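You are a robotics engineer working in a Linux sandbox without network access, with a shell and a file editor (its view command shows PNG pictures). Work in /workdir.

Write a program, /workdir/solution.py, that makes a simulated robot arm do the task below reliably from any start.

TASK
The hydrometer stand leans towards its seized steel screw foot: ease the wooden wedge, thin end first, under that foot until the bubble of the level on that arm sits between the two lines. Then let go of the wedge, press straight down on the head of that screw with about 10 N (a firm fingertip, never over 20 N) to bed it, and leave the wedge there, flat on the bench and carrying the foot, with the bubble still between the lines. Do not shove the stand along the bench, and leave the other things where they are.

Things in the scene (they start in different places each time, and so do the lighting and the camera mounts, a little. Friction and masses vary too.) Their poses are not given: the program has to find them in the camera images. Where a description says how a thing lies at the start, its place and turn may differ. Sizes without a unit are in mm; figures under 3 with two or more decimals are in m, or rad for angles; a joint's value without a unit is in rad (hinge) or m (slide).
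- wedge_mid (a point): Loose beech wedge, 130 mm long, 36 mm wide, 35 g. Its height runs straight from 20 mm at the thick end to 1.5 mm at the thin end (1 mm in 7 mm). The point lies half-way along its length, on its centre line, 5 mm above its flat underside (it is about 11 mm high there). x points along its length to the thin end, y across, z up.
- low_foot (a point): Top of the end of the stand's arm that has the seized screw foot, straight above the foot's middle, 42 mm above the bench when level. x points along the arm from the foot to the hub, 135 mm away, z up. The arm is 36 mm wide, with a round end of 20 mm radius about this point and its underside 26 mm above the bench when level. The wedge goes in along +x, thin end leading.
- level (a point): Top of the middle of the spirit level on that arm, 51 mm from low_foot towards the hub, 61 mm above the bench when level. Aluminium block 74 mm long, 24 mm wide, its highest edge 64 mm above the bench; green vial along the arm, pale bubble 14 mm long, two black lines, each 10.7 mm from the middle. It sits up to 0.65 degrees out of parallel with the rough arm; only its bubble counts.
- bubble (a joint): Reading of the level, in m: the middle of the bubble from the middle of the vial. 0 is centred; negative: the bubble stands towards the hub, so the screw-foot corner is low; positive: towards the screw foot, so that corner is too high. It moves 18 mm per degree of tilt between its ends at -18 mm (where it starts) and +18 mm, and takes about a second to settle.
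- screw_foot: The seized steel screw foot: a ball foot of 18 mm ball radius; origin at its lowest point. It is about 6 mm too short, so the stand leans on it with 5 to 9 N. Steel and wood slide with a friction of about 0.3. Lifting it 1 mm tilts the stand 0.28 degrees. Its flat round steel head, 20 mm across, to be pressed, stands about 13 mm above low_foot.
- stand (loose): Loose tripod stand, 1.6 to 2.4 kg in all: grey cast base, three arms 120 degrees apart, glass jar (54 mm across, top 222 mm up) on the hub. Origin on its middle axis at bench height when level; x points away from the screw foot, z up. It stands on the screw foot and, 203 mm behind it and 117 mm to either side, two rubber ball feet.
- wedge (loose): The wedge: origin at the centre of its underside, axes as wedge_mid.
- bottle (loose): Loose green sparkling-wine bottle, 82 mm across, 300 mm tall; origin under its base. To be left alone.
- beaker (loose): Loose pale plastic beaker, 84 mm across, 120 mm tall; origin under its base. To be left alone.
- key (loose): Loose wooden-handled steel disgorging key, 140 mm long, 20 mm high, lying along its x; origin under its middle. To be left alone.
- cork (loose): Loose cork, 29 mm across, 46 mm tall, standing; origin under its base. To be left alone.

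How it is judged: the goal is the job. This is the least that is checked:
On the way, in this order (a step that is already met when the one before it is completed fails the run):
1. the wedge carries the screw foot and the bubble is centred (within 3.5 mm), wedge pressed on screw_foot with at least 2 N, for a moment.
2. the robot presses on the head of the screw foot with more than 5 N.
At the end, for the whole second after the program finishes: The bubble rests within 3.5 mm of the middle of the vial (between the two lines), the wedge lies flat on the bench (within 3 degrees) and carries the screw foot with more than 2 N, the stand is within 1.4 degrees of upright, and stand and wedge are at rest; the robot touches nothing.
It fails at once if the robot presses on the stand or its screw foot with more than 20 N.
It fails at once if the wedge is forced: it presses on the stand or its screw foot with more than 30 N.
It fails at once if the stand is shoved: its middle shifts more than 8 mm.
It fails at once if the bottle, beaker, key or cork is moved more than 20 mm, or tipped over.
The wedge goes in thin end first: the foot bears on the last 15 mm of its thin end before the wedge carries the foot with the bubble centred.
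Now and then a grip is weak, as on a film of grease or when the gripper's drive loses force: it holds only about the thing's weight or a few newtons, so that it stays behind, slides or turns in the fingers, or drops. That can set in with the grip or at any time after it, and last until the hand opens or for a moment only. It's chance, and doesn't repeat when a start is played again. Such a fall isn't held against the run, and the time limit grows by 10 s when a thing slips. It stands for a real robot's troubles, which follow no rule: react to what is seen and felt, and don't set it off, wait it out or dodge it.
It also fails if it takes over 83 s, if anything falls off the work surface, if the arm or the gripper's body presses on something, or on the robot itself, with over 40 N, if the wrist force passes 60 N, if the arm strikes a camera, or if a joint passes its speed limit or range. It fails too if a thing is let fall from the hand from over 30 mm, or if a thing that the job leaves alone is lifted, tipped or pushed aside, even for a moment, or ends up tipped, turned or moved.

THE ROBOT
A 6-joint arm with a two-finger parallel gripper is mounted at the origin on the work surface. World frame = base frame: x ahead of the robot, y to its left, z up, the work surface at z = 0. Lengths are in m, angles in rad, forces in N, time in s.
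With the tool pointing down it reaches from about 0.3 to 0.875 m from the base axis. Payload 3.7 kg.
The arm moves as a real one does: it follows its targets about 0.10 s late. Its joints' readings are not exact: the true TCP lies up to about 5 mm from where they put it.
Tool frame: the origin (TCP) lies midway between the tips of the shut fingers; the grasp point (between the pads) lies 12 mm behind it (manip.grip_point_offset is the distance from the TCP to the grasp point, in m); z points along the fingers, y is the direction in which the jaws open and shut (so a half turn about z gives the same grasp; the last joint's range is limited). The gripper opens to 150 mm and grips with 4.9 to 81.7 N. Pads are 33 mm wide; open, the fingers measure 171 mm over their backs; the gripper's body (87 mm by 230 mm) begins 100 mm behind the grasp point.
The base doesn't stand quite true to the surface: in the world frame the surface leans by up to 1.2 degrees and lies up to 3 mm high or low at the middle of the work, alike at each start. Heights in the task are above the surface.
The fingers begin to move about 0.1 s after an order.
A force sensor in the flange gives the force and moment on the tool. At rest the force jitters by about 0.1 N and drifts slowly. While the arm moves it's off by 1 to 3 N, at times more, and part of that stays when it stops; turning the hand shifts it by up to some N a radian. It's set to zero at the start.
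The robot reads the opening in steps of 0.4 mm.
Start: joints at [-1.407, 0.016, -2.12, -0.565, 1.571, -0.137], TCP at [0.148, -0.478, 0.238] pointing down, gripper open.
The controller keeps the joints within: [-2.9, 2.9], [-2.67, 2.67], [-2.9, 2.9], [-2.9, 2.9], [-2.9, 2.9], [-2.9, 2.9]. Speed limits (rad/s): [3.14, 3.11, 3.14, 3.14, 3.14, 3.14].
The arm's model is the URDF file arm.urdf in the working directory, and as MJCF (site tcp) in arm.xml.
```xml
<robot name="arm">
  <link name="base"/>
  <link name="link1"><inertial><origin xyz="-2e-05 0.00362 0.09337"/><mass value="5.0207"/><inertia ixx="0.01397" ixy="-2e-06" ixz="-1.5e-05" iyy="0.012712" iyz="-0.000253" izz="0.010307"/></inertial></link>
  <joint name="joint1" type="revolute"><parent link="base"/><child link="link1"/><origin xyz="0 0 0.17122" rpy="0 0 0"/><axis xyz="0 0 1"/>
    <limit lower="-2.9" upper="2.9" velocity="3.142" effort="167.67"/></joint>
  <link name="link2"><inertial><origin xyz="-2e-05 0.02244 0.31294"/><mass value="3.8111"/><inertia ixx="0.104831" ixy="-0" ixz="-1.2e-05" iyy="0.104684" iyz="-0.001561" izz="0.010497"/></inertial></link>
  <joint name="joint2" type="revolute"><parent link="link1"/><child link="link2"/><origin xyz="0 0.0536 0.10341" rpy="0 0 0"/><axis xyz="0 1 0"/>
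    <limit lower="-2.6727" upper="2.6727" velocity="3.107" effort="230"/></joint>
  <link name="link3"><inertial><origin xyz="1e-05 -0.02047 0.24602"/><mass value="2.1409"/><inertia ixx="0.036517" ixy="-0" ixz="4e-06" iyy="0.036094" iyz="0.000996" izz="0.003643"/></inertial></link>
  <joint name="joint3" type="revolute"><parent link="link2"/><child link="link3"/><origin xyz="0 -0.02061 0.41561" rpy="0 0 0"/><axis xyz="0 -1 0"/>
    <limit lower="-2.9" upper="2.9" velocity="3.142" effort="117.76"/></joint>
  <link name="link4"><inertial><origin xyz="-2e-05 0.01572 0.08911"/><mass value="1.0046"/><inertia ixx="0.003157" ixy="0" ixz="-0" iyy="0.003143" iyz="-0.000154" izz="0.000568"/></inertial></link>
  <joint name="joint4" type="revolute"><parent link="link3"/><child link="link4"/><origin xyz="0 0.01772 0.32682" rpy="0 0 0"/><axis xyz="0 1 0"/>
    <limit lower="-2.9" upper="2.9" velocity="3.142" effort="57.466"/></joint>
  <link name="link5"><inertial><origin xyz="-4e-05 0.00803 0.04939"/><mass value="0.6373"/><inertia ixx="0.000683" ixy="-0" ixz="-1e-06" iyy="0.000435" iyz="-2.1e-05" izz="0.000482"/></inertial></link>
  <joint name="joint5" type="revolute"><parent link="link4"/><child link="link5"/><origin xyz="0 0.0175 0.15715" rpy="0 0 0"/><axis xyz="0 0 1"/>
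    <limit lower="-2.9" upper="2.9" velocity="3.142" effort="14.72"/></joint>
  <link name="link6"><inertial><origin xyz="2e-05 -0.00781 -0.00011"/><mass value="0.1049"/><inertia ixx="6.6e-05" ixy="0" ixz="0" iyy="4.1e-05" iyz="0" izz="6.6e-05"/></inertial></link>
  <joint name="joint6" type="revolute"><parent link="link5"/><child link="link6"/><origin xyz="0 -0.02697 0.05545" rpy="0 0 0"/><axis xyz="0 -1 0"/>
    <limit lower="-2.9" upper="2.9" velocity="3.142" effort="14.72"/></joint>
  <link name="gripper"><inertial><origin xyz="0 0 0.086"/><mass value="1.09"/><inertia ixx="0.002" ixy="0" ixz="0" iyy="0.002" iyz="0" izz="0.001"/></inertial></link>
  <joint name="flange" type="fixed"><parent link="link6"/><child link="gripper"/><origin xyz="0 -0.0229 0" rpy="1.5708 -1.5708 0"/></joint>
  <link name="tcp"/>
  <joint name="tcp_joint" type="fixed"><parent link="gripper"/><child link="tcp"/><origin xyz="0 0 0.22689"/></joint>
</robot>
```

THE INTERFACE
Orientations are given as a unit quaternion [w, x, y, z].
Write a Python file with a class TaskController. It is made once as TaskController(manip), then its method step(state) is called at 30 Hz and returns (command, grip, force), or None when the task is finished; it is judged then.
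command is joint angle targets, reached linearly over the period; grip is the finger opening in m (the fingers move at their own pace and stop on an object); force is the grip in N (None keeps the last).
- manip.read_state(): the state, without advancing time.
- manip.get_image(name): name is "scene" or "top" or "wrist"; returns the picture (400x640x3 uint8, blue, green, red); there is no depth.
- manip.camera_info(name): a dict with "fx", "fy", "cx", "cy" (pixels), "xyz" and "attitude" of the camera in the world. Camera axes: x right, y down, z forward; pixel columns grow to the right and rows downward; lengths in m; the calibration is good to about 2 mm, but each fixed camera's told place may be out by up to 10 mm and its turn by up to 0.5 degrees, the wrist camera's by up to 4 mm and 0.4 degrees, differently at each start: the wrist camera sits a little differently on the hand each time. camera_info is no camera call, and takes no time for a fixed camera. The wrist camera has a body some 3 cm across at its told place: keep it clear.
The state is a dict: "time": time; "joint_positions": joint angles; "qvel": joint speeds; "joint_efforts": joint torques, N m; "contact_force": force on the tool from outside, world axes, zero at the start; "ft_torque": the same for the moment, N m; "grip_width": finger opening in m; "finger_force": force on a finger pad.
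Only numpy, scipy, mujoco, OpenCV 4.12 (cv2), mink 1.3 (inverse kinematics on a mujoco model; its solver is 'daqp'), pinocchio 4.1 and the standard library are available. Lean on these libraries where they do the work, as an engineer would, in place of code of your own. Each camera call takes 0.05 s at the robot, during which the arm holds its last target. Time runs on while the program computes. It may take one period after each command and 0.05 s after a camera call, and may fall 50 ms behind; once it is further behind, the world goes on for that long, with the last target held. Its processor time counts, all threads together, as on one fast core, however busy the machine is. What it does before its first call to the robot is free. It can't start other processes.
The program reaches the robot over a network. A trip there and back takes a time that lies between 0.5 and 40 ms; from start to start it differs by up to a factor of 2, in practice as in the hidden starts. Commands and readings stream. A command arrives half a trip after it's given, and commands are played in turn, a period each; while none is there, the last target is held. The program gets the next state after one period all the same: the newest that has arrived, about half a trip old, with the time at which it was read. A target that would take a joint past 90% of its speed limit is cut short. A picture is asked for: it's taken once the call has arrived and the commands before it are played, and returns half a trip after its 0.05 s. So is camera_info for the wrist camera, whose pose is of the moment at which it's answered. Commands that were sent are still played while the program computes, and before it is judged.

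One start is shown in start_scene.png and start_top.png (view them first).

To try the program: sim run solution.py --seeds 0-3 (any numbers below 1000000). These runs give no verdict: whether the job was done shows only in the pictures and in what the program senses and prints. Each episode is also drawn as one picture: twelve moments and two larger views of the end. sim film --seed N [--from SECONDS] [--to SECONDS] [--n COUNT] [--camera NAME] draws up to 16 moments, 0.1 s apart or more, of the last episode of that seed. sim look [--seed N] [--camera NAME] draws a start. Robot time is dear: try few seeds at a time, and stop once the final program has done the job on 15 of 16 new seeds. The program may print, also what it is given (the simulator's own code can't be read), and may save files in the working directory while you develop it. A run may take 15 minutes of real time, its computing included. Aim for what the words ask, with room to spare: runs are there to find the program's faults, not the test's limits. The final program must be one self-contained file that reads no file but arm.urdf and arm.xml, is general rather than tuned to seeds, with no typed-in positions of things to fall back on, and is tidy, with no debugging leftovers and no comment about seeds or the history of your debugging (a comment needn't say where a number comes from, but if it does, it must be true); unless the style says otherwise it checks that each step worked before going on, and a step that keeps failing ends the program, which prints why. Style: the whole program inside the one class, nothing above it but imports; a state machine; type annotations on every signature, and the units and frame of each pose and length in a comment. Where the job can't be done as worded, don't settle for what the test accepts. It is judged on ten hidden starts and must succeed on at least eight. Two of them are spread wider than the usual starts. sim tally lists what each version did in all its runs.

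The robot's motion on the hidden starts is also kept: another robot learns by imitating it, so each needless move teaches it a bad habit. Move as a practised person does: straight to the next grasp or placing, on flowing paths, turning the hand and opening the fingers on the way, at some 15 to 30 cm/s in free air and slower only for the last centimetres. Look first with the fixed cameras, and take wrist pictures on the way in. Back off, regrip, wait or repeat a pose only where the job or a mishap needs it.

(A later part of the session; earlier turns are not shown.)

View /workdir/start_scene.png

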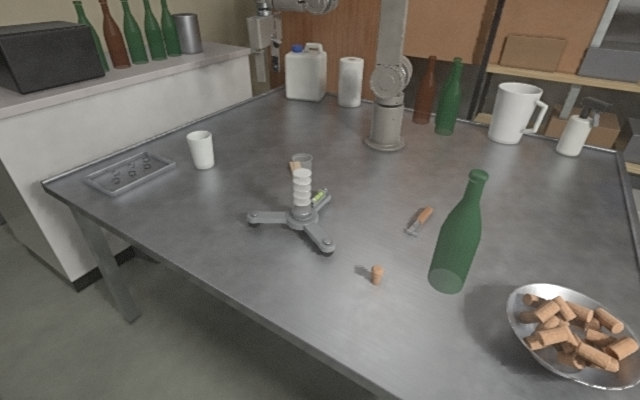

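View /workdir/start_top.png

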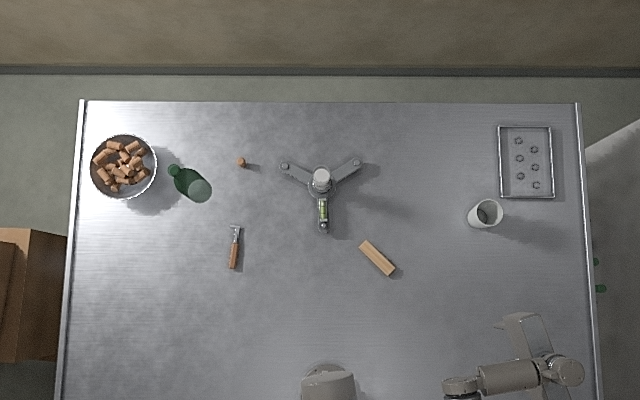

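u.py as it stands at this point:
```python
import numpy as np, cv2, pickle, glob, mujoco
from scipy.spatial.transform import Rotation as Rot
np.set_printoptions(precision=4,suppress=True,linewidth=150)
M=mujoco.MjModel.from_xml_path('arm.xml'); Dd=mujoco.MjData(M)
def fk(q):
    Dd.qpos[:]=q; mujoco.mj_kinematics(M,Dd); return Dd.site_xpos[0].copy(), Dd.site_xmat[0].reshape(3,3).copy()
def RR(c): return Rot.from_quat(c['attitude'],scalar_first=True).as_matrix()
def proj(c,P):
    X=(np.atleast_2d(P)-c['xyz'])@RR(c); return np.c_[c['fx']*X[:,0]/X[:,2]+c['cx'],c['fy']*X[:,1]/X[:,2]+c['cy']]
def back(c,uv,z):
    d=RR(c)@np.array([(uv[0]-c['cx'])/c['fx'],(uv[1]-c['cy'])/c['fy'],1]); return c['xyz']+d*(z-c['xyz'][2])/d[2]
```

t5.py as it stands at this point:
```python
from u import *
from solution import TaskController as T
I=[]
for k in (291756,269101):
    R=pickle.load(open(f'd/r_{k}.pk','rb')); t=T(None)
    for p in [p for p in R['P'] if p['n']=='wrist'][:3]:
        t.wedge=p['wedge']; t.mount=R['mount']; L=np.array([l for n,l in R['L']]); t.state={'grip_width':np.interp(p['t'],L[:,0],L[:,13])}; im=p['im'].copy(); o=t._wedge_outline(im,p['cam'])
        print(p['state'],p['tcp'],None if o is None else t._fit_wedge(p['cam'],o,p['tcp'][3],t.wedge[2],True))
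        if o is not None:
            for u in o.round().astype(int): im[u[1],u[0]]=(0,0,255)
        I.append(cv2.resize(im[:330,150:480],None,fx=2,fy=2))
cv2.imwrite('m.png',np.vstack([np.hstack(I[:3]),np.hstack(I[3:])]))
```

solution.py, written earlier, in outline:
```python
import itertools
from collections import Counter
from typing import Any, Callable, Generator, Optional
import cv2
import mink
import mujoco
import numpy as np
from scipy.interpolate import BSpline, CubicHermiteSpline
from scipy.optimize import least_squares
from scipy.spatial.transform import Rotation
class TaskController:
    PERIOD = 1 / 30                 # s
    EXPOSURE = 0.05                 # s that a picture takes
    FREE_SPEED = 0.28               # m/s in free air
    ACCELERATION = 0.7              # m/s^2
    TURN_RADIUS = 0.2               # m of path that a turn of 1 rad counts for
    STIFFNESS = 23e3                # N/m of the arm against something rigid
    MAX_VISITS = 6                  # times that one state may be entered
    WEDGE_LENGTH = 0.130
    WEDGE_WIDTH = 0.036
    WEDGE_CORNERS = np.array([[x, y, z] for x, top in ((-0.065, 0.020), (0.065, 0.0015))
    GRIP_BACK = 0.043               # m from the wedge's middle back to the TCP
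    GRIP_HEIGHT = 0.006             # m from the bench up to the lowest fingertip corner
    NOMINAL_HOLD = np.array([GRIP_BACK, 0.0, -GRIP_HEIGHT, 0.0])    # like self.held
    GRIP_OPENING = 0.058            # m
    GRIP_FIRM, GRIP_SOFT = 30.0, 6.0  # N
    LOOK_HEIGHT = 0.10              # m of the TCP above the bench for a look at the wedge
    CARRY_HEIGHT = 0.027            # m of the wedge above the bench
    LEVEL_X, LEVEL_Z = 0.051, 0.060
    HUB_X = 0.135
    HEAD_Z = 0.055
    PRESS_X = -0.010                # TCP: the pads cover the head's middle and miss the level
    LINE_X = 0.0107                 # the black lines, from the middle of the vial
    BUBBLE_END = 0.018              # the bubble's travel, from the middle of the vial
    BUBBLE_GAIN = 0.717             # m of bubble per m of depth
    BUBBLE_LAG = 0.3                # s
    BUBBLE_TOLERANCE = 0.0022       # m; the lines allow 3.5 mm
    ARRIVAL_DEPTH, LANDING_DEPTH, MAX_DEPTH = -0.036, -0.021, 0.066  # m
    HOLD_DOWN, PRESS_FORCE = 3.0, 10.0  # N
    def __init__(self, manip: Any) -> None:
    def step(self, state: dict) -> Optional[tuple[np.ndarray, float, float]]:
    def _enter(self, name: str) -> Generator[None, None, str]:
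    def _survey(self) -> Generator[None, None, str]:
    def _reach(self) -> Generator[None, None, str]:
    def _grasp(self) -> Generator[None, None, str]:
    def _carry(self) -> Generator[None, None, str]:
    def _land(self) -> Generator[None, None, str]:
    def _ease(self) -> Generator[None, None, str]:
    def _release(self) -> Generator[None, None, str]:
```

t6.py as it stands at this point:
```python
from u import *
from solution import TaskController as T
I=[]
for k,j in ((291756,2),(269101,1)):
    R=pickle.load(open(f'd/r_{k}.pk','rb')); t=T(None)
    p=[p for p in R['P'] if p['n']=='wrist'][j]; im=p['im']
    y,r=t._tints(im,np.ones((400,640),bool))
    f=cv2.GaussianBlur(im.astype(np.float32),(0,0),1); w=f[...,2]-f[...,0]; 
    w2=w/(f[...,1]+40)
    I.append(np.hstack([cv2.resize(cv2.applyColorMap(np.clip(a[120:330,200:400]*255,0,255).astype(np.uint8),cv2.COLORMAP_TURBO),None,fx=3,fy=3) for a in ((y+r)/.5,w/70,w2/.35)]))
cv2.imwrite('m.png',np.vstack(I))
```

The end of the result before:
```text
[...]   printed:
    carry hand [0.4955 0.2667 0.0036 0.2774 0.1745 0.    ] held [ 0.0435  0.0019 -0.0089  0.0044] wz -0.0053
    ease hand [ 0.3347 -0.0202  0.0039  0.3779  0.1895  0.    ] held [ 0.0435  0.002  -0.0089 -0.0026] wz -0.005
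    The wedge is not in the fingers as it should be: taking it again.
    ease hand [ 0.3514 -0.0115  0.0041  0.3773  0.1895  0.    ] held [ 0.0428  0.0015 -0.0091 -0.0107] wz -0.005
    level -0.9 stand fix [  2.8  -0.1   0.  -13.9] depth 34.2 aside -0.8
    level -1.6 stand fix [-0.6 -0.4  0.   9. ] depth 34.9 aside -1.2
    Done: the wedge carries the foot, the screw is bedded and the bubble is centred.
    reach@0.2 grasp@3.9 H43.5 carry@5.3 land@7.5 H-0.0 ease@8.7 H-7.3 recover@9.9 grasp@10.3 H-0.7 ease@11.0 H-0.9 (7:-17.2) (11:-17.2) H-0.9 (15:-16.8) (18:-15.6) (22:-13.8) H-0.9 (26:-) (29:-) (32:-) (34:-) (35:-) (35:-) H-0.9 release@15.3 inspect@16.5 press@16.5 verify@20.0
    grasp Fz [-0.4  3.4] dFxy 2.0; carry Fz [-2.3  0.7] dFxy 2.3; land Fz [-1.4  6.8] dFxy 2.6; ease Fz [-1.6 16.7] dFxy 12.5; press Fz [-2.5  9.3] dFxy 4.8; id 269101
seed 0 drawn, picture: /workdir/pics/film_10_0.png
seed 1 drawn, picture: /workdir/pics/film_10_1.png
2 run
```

```bash
cd /workdir; cat > pl.py <<'E'
from u import *
import sys
from solution import TaskController as T
k=sys.argv[1]; R=pickle.load(open(f'd/r_{k}.pk','rb'))
np.set_printoptions(precision=2)
for i,(n,l) in enumerate(R['L']):
    if n in sys.argv[2].split(',') and i%int(sys.argv[3])==0:
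        c,s=np.cos(l[4]),np.sin(l[4]); print(n,'%.2f'%l[0],'cmd %.1f %.2f'%((l[1]*c+l[2]*s)*1e3,l[3]*1e3),'act %.1f %.2f'%((l[7]*c+l[8]*s)*1e3,l[9]*1e3),'F %.1f %.1f %.1f'%(l[10]*c+l[11]*s,-l[10]*s+l[11]*c,l[12]-l[15]),'w %.1f %.1f'%(l[13]*1e3,l[14]))
E
python3 pl.py 291756 land,ease,press 3; python3 pl.py 269101 ease,recover 2 | head -45
cat > tv.py <<'E'
from u import *
import sys
from solution import TaskController as T
rows=[]
for k in sys.argv[1:]:
    R=pickle.load(open(f'd/r_{k}.pk','rb')); t=T(None); u=t._project(R['top'],R['top_vial'][:3]).round().astype(int)
    I=[]
    P=[p for p in R['P'] if p['n']=='top']; P=P[:1]+P[1:][-11:]
    for p in P:
        a=cv2.resize(p['im'][u[1]-18:u[1]+22,u[0]-12:u[0]+12],None,fx=6,fy=6,interpolation=cv2.INTER_CUBIC)
        I.append(cv2.putText(a,'%.0f %s'%(p.get('depth',0)*1e3,'-' if p.get('b') is None else '%.1f'%(p['b']*1e3)),(2,15),0,.5,(0,255,255),1))
    I+=[I[0]*0]*(12-len(I)); w=[p for p in R['P'] if p['n']=='wrist'][-1]['im'][:240,200:440]
    rows.append(np.hstack(I+[w]))
cv2.imwrite('m.png',np.vstack(rows))
E
python3 tv.py 291756 269101
```

View /workdir/m.png

View /workdir/pics/film_10_1.png

```text
land 5.50 cmd 388.2 7.52 act 386.0 12.70 F -4.9 -2.6 -0.5 w 36.0 29.9
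land 5.60 cmd 388.2 6.92 act 387.8 8.26 F -4.9 -2.7 0.4 w 36.0 6.0
land 5.70 cmd 388.2 6.32 act 387.7 6.82 F -4.9 -3.0 -0.0 w 36.0 6.0
land 5.80 cmd 388.2 5.72 act 388.1 6.60 F -4.8 -2.5 0.0 w 36.0 6.0
land 5.90 cmd 388.2 5.12 act 388.3 6.16 F -4.6 -2.9 0.4 w 36.0 6.0
land 6.00 cmd 388.2 4.52 act 388.4 5.55 F -4.2 -2.3 0.4 w 36.0 6.0
land 6.10 cmd 388.2 3.92 act 388.4 4.86 F -4.8 -1.8 -0.1 w 36.0 6.0
land 6.20 cmd 388.2 3.32 act 388.4 4.24 F -4.3 -2.4 0.1 w 36.0 6.0
land 6.30 cmd 388.2 2.72 act 388.5 3.64 F -4.8 -2.6 0.3 w 36.0 6.0
land 6.40 cmd 388.2 2.12 act 388.5 3.06 F -4.6 -2.7 0.5 w 36.0 6.0
land 6.50 cmd 388.2 1.52 act 388.4 2.46 F -4.7 -2.5 0.7 w 36.0 6.0
land 6.60 cmd 388.2 1.73 act 388.4 1.86 F -6.4 -3.0 6.2 w 36.0 6.0
land 6.70 cmd 388.2 1.73 act 388.5 1.64 F -5.4 -2.3 5.6 w 36.0 6.0
land 6.80 cmd 388.2 1.73 act 388.5 1.66 F -5.6 -2.6 6.2 w 36.0 30.0
ease 6.97 cmd 389.0 1.77 act 388.5 1.64 F -5.8 -2.9 5.8 w 36.0 30.0
ease 7.07 cmd 391.0 1.85 act 388.5 1.65 F -8.7 -3.0 11.2 w 36.0 30.0
ease 7.17 cmd 394.0 1.99 act 389.4 1.66 F -8.8 -2.2 11.9 w 36.0 30.0
ease 7.27 cmd 397.0 2.08 act 391.8 1.66 F -7.8 -2.3 7.1 w 36.0 30.0
ease 7.37 cmd 399.6 2.11 act 394.8 1.68 F -6.8 -2.5 4.6 w 36.0 30.0
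ease 7.47 cmd 401.2 2.12 act 397.7 1.70 F -5.8 -2.9 3.1 w 36.0 30.0
ease 7.57 cmd 402.8 2.10 act 399.9 1.70 F -5.2 -2.2 1.0 w 36.0 30.0
ease 7.67 cmd 404.4 2.06 act 401.6 1.77 F -5.3 -2.1 0.0 w 36.0 30.0
ease 7.77 cmd 406.0 2.02 act 403.3 1.79 F -6.3 -2.1 0.6 w 36.0 30.0
ease 7.87 cmd 407.6 2.10 act 404.3 1.71 F -14.2 -2.4 11.2 w 36.0 30.0
ease 7.97 cmd 409.2 2.27 act 405.0 1.67 F -18.0 -2.9 13.9 w 36.0 30.0
ease 8.13 cmd 410.8 2.34 act 407.1 1.60 F -13.5 -2.4 5.1 w 36.0 30.0
ease 8.23 cmd 412.4 2.40 act 408.1 1.59 F -14.0 -2.8 7.0 w 36.0 30.0
ease 8.33 cmd 414.0 2.44 act 409.7 1.60 F -12.5 -3.5 4.9 w 36.0 30.0
ease 8.50 cmd 415.6 2.44 act 412.1 1.63 F -11.4 -2.2 2.5 w 36.0 30.0
ease 8.60 cmd 417.2 2.46 act 413.0 1.62 F -12.6 -2.9 4.5 w 36.0 30.0
ease 8.77 cmd 418.8 2.46 act 415.6 1.66 F -11.4 -2.5 2.1 w 36.0 30.0
ease 8.93 cmd 420.4 2.46 act 417.1 1.65 F -12.7 -2.8 2.9 w 36.0 30.0
ease 9.03 cmd 422.0 2.48 act 417.9 1.64 F -13.2 -3.4 5.4 w 36.0 30.0
ease 9.20 cmd 423.6 2.49 act 419.8 1.66 F -12.8 -2.9 4.8 w 36.0 30.0
ease 9.30 cmd 425.2 2.52 act 421.0 1.65 F -12.6 -2.8 4.7 w 36.0 30.0
ease 9.47 cmd 426.7 2.52 act 423.3 1.68 F -11.7 -3.0 1.9 w 36.0 30.0
ease 9.57 cmd 427.9 2.53 act 424.2 1.66 F -12.8 -2.9 4.4 w 36.0 30.0
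ease 9.73 cmd 428.8 2.54 act 426.2 1.71 F -11.6 -3.0 2.0 w 36.0 30.0
ease 9.83 cmd 429.6 2.55 act 426.7 1.69 F -12.3 -3.1 4.4 w 36.0 30.0
ease 10.00 cmd 430.1 2.55 act 427.7 1.68 F -12.2 -3.4 3.4 w 36.0 30.0
ease 10.16 cmd 430.5 2.56 act 428.1 1.70 F -12.0 -2.4 4.0 w 36.0 30.0
ease 10.26 cmd 430.9 2.58 act 428.5 1.68 F -12.4 -2.9 3.6 w 36.0 30.0
ease 10.43 cmd 430.9 2.58 act 429.0 1.69 F -11.6 -2.8 3.1 w 36.0 30.0
ease 10.53 cmd 430.9 2.58 act 429.0 1.70 F -12.0 -2.7 2.9 w 36.0 30.0
ease 10.68 cmd 430.9 2.59 act 429.0 1.68 F -12.1 -2.5 3.4 w 36.0 30.0
ease 10.78 cmd 430.9 2.60 act 429.0 1.69 F -12.2 -2.9 3.5 w 36.0 30.0
press 12.11 cmd 508.4 70.74 act 507.9 73.87 F -4.2 -2.5 0.4 w 0.4 0.0
press 12.21 cmd 509.1 65.36 act 508.8 72.32 F -5.3 -2.5 0.5 w 0.4 0.0
press 12.31 cmd 509.5 59.60 act 509.9 68.73 F -4.7 -2.1 0.7 w 0.4 0.0
press 12.41 cmd 509.6 55.73 act 509.5 62.33 F -5.3 -2.4 -0.7 w 0.4 0.0
press 12.51 cmd 509.6 55.46 act 508.9 56.32 F -4.5 -1.8 -1.0 w 0.4 0.0
press 12.61 cmd 509.6 55.19 act 508.7 54.33 F -4.7 -2.3 -0.0 w 0.4 0.0
press 12.71 cmd 509.6 54.92 act 509.3 54.80 F -4.6 -2.4 0.2 w 0.4 0.0
press 12.81 cmd 509.6 54.65 act 509.6 55.04 F -4.3 -1.5 -0.0 w 0.4 0.0
press 12.91 cmd 509.6 54.38 act 509.9 55.23 F -4.7 -2.8 -0.0 w 0.4 0.0
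press 13.01 cmd 509.6 54.11 act 510.0 54.97 F -4.1 -2.8 0.2 w 0.4 0.0
press 13.11 cmd 509.6 53.84 act 509.9 54.56 F -4.5 -2.3 -0.1 w 0.4 0.0
press 13.21 cmd 509.6 53.57 act 509.8 54.10 F -4.5 -2.8 0.1 w 0.4 0.0
press 13.31 cmd 509.6 53.30 act 509.7 53.77 F -4.8 -3.1 -0.2 w 0.4 0.0
press 13.41 cmd 509.6 53.03 act 509.7 53.45 F -5.3 -3.1 0.0 w 0.4 0.0
press 13.51 cmd 509.6 52.76 act 509.7 53.16 F -5.5 -2.6 0.2 w 0.4 0.0
press 13.61 cmd 509.6 52.49 act 509.7 52.88 F -5.1 -2.6 0.3 w 0.4 0.0
press 13.71 cmd 509.6 52.22 act 509.7 52.61 F -4.9 -3.1 0.1 w 0.4 0.0
press 13.81 cmd 509.6 51.95 act 509.7 52.34 F -5.1 -2.8 0.1 w 0.4 0.0
press 13.91 cmd 509.6 51.68 act 509.6 52.06 F -5.0 -2.5 0.5 w 0.4 0.0
press 14.01 cmd 509.6 51.41 act 509.6 51.77 F -5.3 -2.4 0.2 w 0.4 0.0
press 14.11 cmd 509.6 51.14 act 509.6 51.48 F -5.3 -2.3 0.3 w 0.4 0.0
press 14.21 cmd 509.6 50.87 act 509.7 51.26 F -5.1 -2.5 0.4 w 0.4 0.0
press 14.31 cmd 509.6 50.60 act 509.7 51.00 F -5.1 -2.6 0.1 w 0.4 0.0
press 14.41 cmd 509.6 50.33 act 509.7 50.73 F -5.0 -2.7 0.1 w 0.4 0.0
press 14.51 cmd 509.6 50.06 act 509.7 50.45 F -4.9 -2.6 0.3 w 0.4 0.0
press 14.61 cmd 509.6 49.79 act 509.6 50.16 F -4.9 -3.1 -0.1 w 0.4 0.0
press 14.71 cmd 509.6 49.52 act 509.6 49.88 F -4.8 -2.8 -0.5 w 0.4 0.0
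press 14.81 cmd 509.6 49.25 act 509.6 49.63 F -4.5 -2.6 -0.1 w 0.4 0.0
press 14.91 cmd 509.6 48.98 act 509.6 49.38 F -4.8 -2.9 -0.3 w 0.4 0.0
press 15.01 cmd 509.6 48.71 act 509.6 49.08 F -5.1 -2.7 0.1 w 0.4 0.0
press 15.11 cmd 509.6 48.44 act 509.7 48.94 F -5.9 -2.7 2.1 w 0.4 1.1
press 15.21 cmd 509.6 48.45 act 509.8 48.84 F -7.8 -3.2 5.3 w 0.4 2.6
press 15.31 cmd 509.6 48.41 act 509.9 48.82 F -8.3 -3.0 6.2 w 0.4 3.0
press 15.41 cmd 509.6 48.35 act 509.9 48.81 F -8.1 -3.3 6.1 w 0.4 2.9
press 15.51 cmd 509.6 48.29 act 509.9 48.77 F -8.6 -3.3 6.5 w 0.4 3.2
press 15.61 cmd 509.6 48.25 act 509.9 48.78 F -9.2 -3.4 7.4 w 0.4 3.7
press 15.71 cmd 509.6 48.22 act 509.9 48.76 F -9.1 -2.9 8.1 w 0.4 3.9
press 15.81 cmd 509.6 48.18 act 509.9 48.74 F -9.3 -3.5 8.2 w 0.4 4.1
press 15.91 cmd 509.6 48.16 act 509.9 48.73 F -9.9 -2.8 8.5 w 0.4 4.2
press 16.01 cmd 509.6 50.49 act 510.0 48.74 F -9.9 -2.9 8.8 w 0.4 4.4
press 16.11 cmd 509.6 59.82 act 509.6 48.89 F -4.4 -3.0 2.1 w 0.4 1.2
press 16.21 cmd 509.6 68.89 act 507.4 52.54 F -5.2 -3.0 -2.0 w 0.4 0.0
press 16.31 cmd 509.6 73.15 act 508.5 63.32 F -5.1 -3.5 -0.2 w 0.4 0.0
ease 8.81 cmd 304.0 3.91 act 303.8 3.74 F 3.9 4.8 4.0 w 35.6 30.0
ease 8.88 cmd 304.9 3.92 act 303.6 3.73 F 3.5 4.3 4.6 w 35.6 30.0
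ease 8.94 cmd 306.4 3.97 act 303.6 3.73 F -0.1 5.4 9.6 w 35.6 30.0
ease 9.01 cmd 308.3 4.03 act 304.0 3.73 F 0.0 4.6 7.7 w 35.6 30.0
ease 9.07 cmd 310.3 4.06 act 305.3 3.74 F 0.3 4.2 5.9 w 35.6 30.0
ease 9.14 cmd 312.3 4.08 act 307.2 3.74 F 1.4 4.6 4.1 w 35.6 30.0
ease 9.21 cmd 314.2 4.08 act 309.3 3.76 F 1.6 4.8 2.7 w 35.6 30.0
ease 9.28 cmd 315.5 4.05 act 311.6 3.77 F 2.0 5.5 -0.3 w 35.6 30.0
ease 9.34 cmd 316.6 4.02 act 313.7 3.83 F 2.2 4.7 -0.1 w 35.6 30.0
ease 9.41 cmd 317.7 3.98 act 315.2 3.86 F 2.6 5.0 -0.9 w 35.6 30.0
ease 9.47 cmd 318.7 3.94 act 316.4 3.85 F 2.6 4.2 -0.5 w 35.6 30.0
ease 9.54 cmd 319.8 3.91 act 317.4 3.82 F 2.6 5.2 -0.3 w 35.6 30.0
ease 9.61 cmd 320.9 3.88 act 318.5 3.81 F 2.4 5.1 0.1 w 35.6 30.0
ease 9.68 cmd 321.9 3.84 act 319.6 3.81 F 2.1 4.9 0.2 w 35.6 30.0
ease 9.74 cmd 323.0 3.89 act 320.3 3.77 F -3.5 5.6 9.1 w 35.6 30.0
ease 9.81 cmd 324.1 3.99 act 320.7 3.78 F -7.9 5.8 13.9 w 35.6 30.0
ease 9.88 cmd 325.1 4.09 act 321.1 3.72 F -9.0 4.5 9.9 w 35.6 30.0
recover 10.01 cmd 325.1 4.09 act 322.5 3.62 F -7.0 4.4 4.7 w 35.6 30.0
recover 10.07 cmd 325.1 4.09 act 322.8 3.60 F -6.5 4.2 5.0 w 35.6 30.0
recover 10.14 cmd 325.1 4.09 act 324.2 3.73 F 3.4 4.0 0.2 w 40.7 0.0
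recover 10.21 cmd 325.1 4.09 act 325.0 3.92 F 3.2 4.4 -0.7 w 50.8 0.0
recover 10.28 cmd 325.1 4.09 act 325.1 3.94 F 2.8 4.3 -1.3 w 56.2 0.0
ease 11.07 cmd 322.8 4.11 act 322.5 4.40 F 3.0 3.8 0.4 w 35.6 29.9
ease 11.13 cmd 323.7 4.08 act 322.4 4.37 F 2.9 3.9 0.8 w 35.6 29.9
ease 11.20 cmd 324.8 4.06 act 322.5 4.36 F 0.1 3.8 1.3 w 35.6 29.9
ease 11.27 cmd 325.9 4.15 act 322.6 4.19 F -6.4 5.7 13.5 w 35.6 30.0
ease 11.33 cmd 326.9 4.26 act 323.0 4.01 F -7.4 4.5 12.7 w 35.6 30.0
ease 11.40 cmd 328.0 4.37 act 323.6 3.74 F -8.5 4.2 15.9 w 35.6 30.0
ease 11.47 cmd 329.1 4.48 act 324.5 3.64 F -8.1 4.0 14.6 w 35.6 30.0
ease 11.53 cmd 330.1 4.55 act 325.5 3.66 F -6.0 3.3 8.8 w 35.6 30.0
ease 11.60 cmd 331.2 4.58 act 326.8 3.68 F -4.8 4.8 5.7 w 35.6 30.0
ease 11.67 cmd 332.3 4.61 act 327.9 3.67 F -5.4 4.1 5.5 w 35.6 30.0
ease 11.73 cmd 333.3 4.63 act 329.0 3.70 F -4.8 4.6 5.2 w 35.6 30.0
ease 11.87 cmd 334.4 4.65 act 330.7 3.71 F -5.1 4.2 4.8 w 35.6 30.0
ease 11.93 cmd 335.5 4.69 act 331.2 3.69 F -5.5 4.3 7.2 w 35.6 30.0
ease 12.00 cmd 336.5 4.73 act 332.0 3.69 F -5.2 4.0 5.9 w 35.6 30.0
ease 12.12 cmd 337.6 4.75 act 334.0 3.75 F -4.0 4.5 3.8 w 35.6 30.0
ease 12.19 cmd 338.7 4.76 act 334.5 3.70 F -4.8 5.0 5.3 w 35.6 30.0
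ease 12.26 cmd 339.7 4.80 act 335.3 3.73 F -5.1 5.3 6.0 w 35.6 30.0
ease 12.32 cmd 340.8 4.82 act 336.2 3.71 F -4.6 4.5 5.0 w 35.6 30.0
ease 12.45 cmd 341.9 4.84 act 338.0 3.75 F -4.5 4.8 4.2 w 35.6 30.0
ease 12.52 cmd 342.9 4.86 act 338.6 3.74 F -5.3 5.5 6.4 w 35.6 30.0
ease 12.65 cmd 344.0 4.88 act 340.4 3.77 F -4.1 5.7 3.8 w 35.6 30.0
ease 12.78 cmd 345.1 4.89 act 341.5 3.78 F -4.9 5.6 3.7 w 35.6 30.0
ease 12.85 cmd 346.1 4.90 act 341.9 3.74 F -4.4 5.4 4.8 w 35.6 30.0
```

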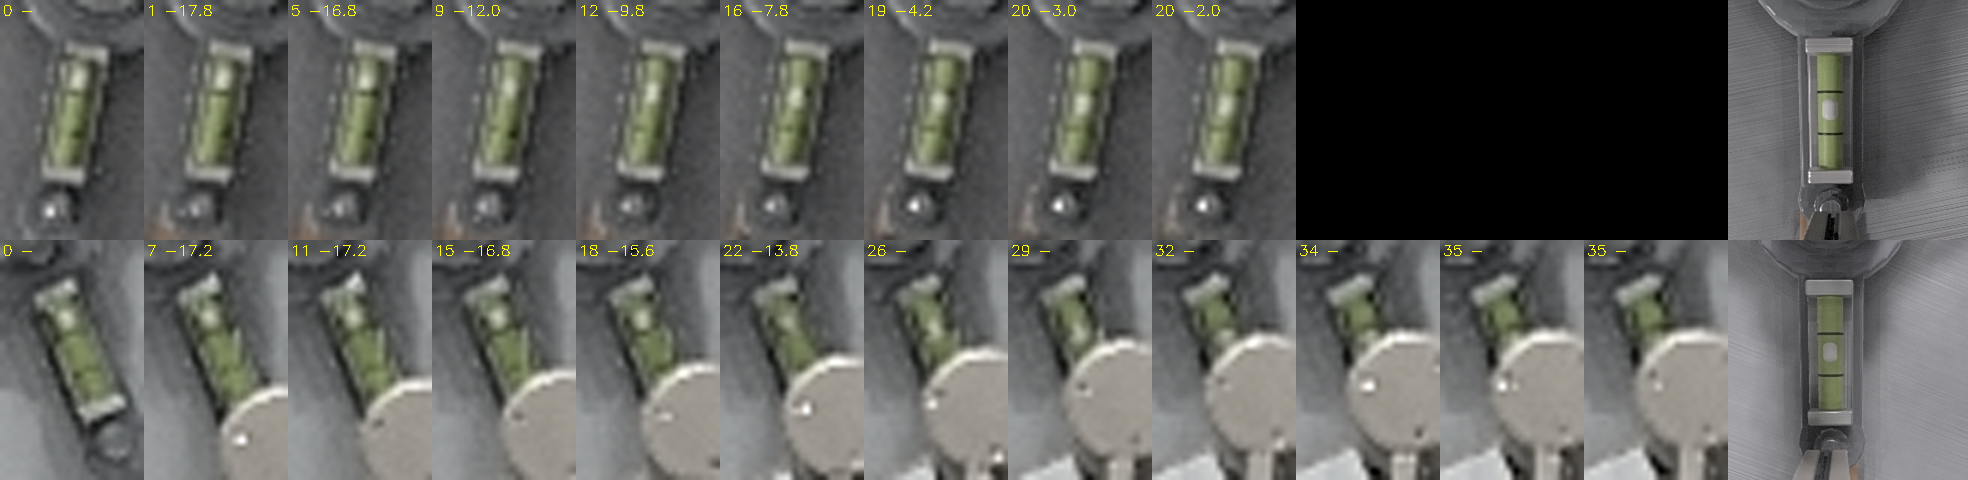

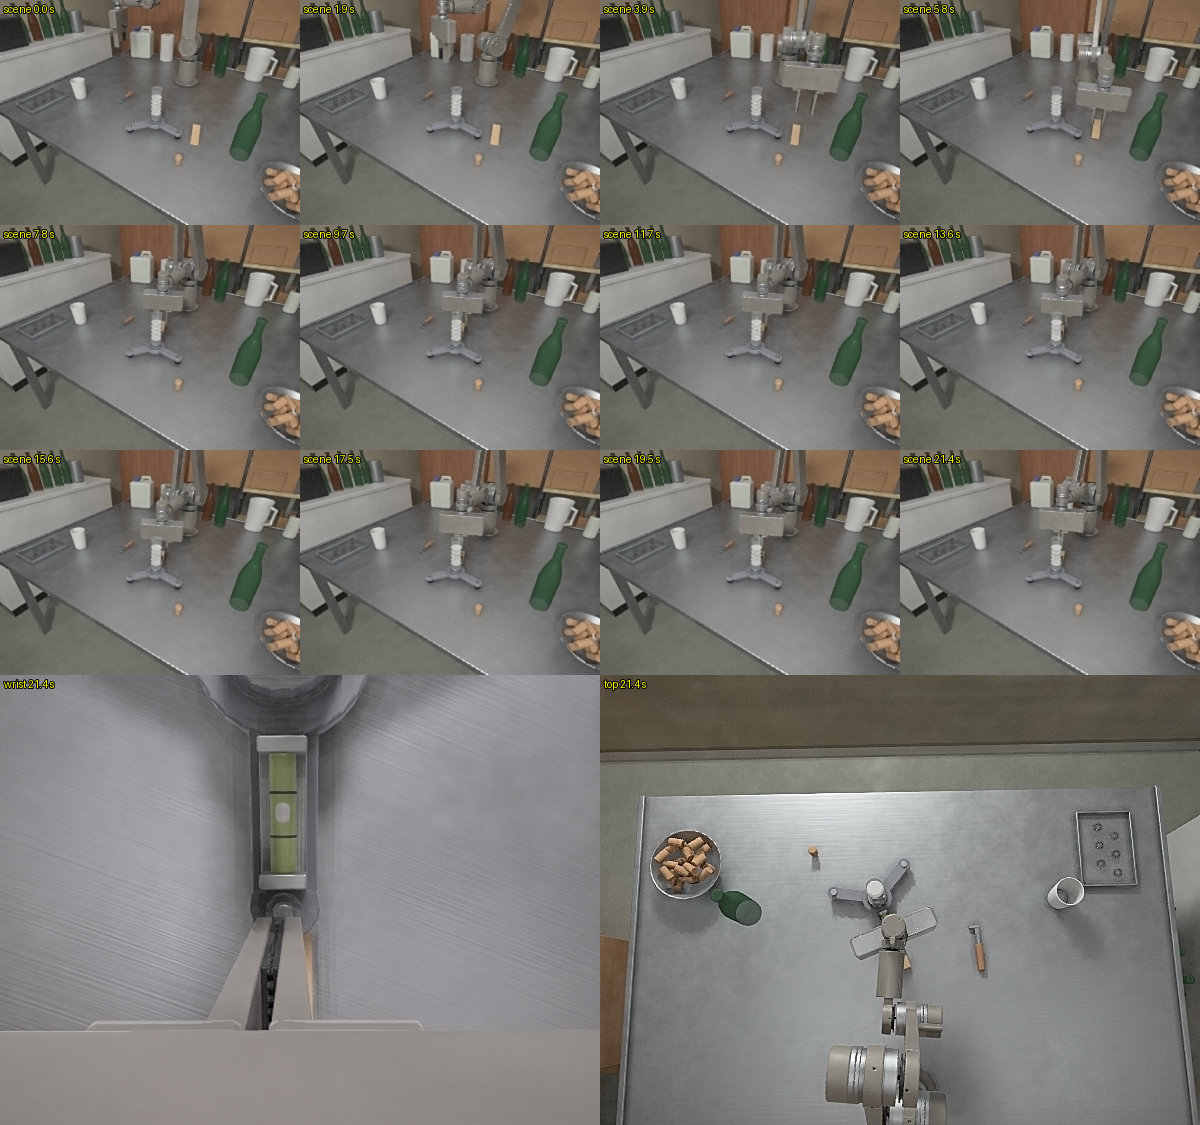

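```bash
cd /workdir; cat > t5.py <<'E'
from u import *
import sys
from solution import TaskController as T
I=[]
R=pickle.load(open(f'd/r_{sys.argv[1]}.pk','rb')); t=T(None)
for p in [p for p in R['P'] if p['n']=='wrist'][int(sys.argv[2]):][:6]:
    t.wedge=p['wedge']; t.mount=R['mount']; L=np.array([l for n,l in R['L']]); t.state={'grip_width':np.interp(p['t'],L[:,0],L[:,13])}
    im=p['im'].copy(); o=t._wedge_outline(im,p['cam'])
    if o is not None:
        f=t._fit_wedge(p['cam'],o,p['tcp'][3],t.wedge[2],False); print(p['state'],t._relative(p['tcp'],f[0]),f[1])
        for u in o.round().astype(int): im[u[1],u[0]]=(0,0,255)
    I.append(cv2.resize(im[:330,150:480],None,fx=2,fy=2))
I+=[I[0]*0]*(6-len(I))
cv2.imwrite('m.png',np.vstack([np.hstack(I[:3]),np.hstack(I[3:])]))
E
python3 t5.py 269101 2
cat > t7.py <<'E'
from u import *
import sys
from solution import TaskController as T
for k in sys.argv[1:]:
    R=pickle.load(open(f'd/r_{k}.pk','rb')); t=T(None); t.top=R['top']; P=[p for p in R['P'] if p['n']=='top']; t._read_scene(P[0]['im'])
    for p in P[1:]:
        g=cv2.cvtColor(p['im'],cv2.COLOR_BGR2GRAY).astype(np.float32)
        _,l,_,loc=cv2.minMaxLoc(cv2.matchTemplate(t._end_patch(g,.006),t.top_patch,cv2.TM_CCOEFF_NORMED))
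        gr=t._patch(p['im'][...,1].astype(np.float32)-p['im'][...,0],t.top,t.top_vial,np.arange(-.024,.026,.004),np.zeros(1))[:,0]
        print(round(p['depth']*1e3,1),round(l,2),np.array(loc[::-1])*.4-6,t._top_bubble(p['im'],0),gr.round())
E
python3 t7.py 291756 269101
```

View /workdir/m.png

```text
land [ 0.0435  0.002  -0.009  -0.0026] 0.47339182710682426
ease [ 0.0362  0.0021 -0.0086 -0.0055] 1.0967456210348558
recover [ 0.0402  0.0016 -0.0089 -0.0009] 0.8005770970113986
grasp [ 0.0426  0.0015 -0.0094 -0.0108] 0.6993379600199887
ease [ 0.0421  0.0019 -0.0087 -0.0014] 0.7377054726067627
ease [ 0.0421  0.0019 -0.0087 -0.0016] 0.71126890509845
1.2 0.96 [0.4 0. ] -0.01779999999999978 [30. 37. 40. 41. 41. 42. 41. 39. 34. 27. 20. 19. 19.]
4.9 0.95 [0.8 0.4] -0.016799999999999787 [29. 37. 39. 40. 41. 41. 40. 38. 32. 25. 20. 22. 23.]
8.9 0.94 [0.8 0. ] -0.011999999999999816 [28. 36. 39. 40. 40. 40. 38. 34. 27. 21. 23. 27. 29.]
12.4 0.95 [1.2 0. ] -0.00979999999999983 [29. 36. 39. 40. 41. 39. 36. 30. 24. 21. 25. 31. 32.]
16.0 0.92 [1.2 0.4] -0.007799999999999842 [28. 36. 40. 40. 40. 38. 34. 27. 23. 24. 30. 35. 35.]
18.6 0.92 [1.6 0.4] -0.0041999999999998636 [28. 35. 39. 39. 38. 34. 29. 24. 22. 27. 33. 38. 36.]
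19.5 0.89 [1.6 0.4] -0.002999999999999871 [27. 35. 38. 38. 36. 31. 25. 21. 24. 29. 36. 39. 36.]
20.0 0.89 [1.6 0.4] -0.001999999999999877 [28. 35. 39. 38. 35. 30. 24. 22. 25. 31. 36. 39. 36.]
7.1 0.97 [ 1.6 -0.4] -0.017199999999999785 [34. 40. 42. 43. 42. 42. 41. 38. 34. 28. 24. 23. 24.]
10.8 0.93 [ 1.6 -0.4] -0.017199999999999785 [26. 35. 40. 42. 42. 41. 40. 38. 34. 29. 24. 22. 23.]
15.2 0.97 [1.6 0. ] -0.016799999999999787 [15. 24. 31. 37. 39. 40. 39. 37. 32. 26. 22. 21. 22.]
18.2 0.97 [ 1.6 -0.4] -0.015600000000000074 [10. 15. 21. 28. 34. 38. 39. 36. 33. 26. 23. 23. 24.]
22.0 0.95 [ 1.6 -0.4] -0.01379999999999997 [ 9. 10. 12. 19. 27. 34. 37. 34. 30. 24. 23. 24. 26.]
25.8 0.96 [ 2.4 -0.8] None [ 8.  8. 10. 13. 19. 28. 32. 31. 27. 23. 26. 31. 32.]
29.5 0.96 [ 2.  -0.8] None [ 9.  9.  8. 10. 12. 16. 21. 22. 21. 23. 27. 32. 33.]
32.3 0.95 [2.8 0. ] None [ 8.  8.  9.  8.  9. 10. 11. 15. 18. 23. 30. 34. 33.]
33.9 0.96 [2.8 0. ] None [ 8.  8.  8.  8.  8.  9. 11. 14. 20. 26. 32. 35. 34.]
34.8 0.96 [2.8 0. ] None [ 9.  8.  8.  9.  8.  9. 11. 15. 22. 29. 35. 36. 35.]
35.0 0.96 [2.8 0. ] None [ 8.  8.  8.  8.  8.  9. 11. 16. 23. 29. 34. 37. 34.]
```

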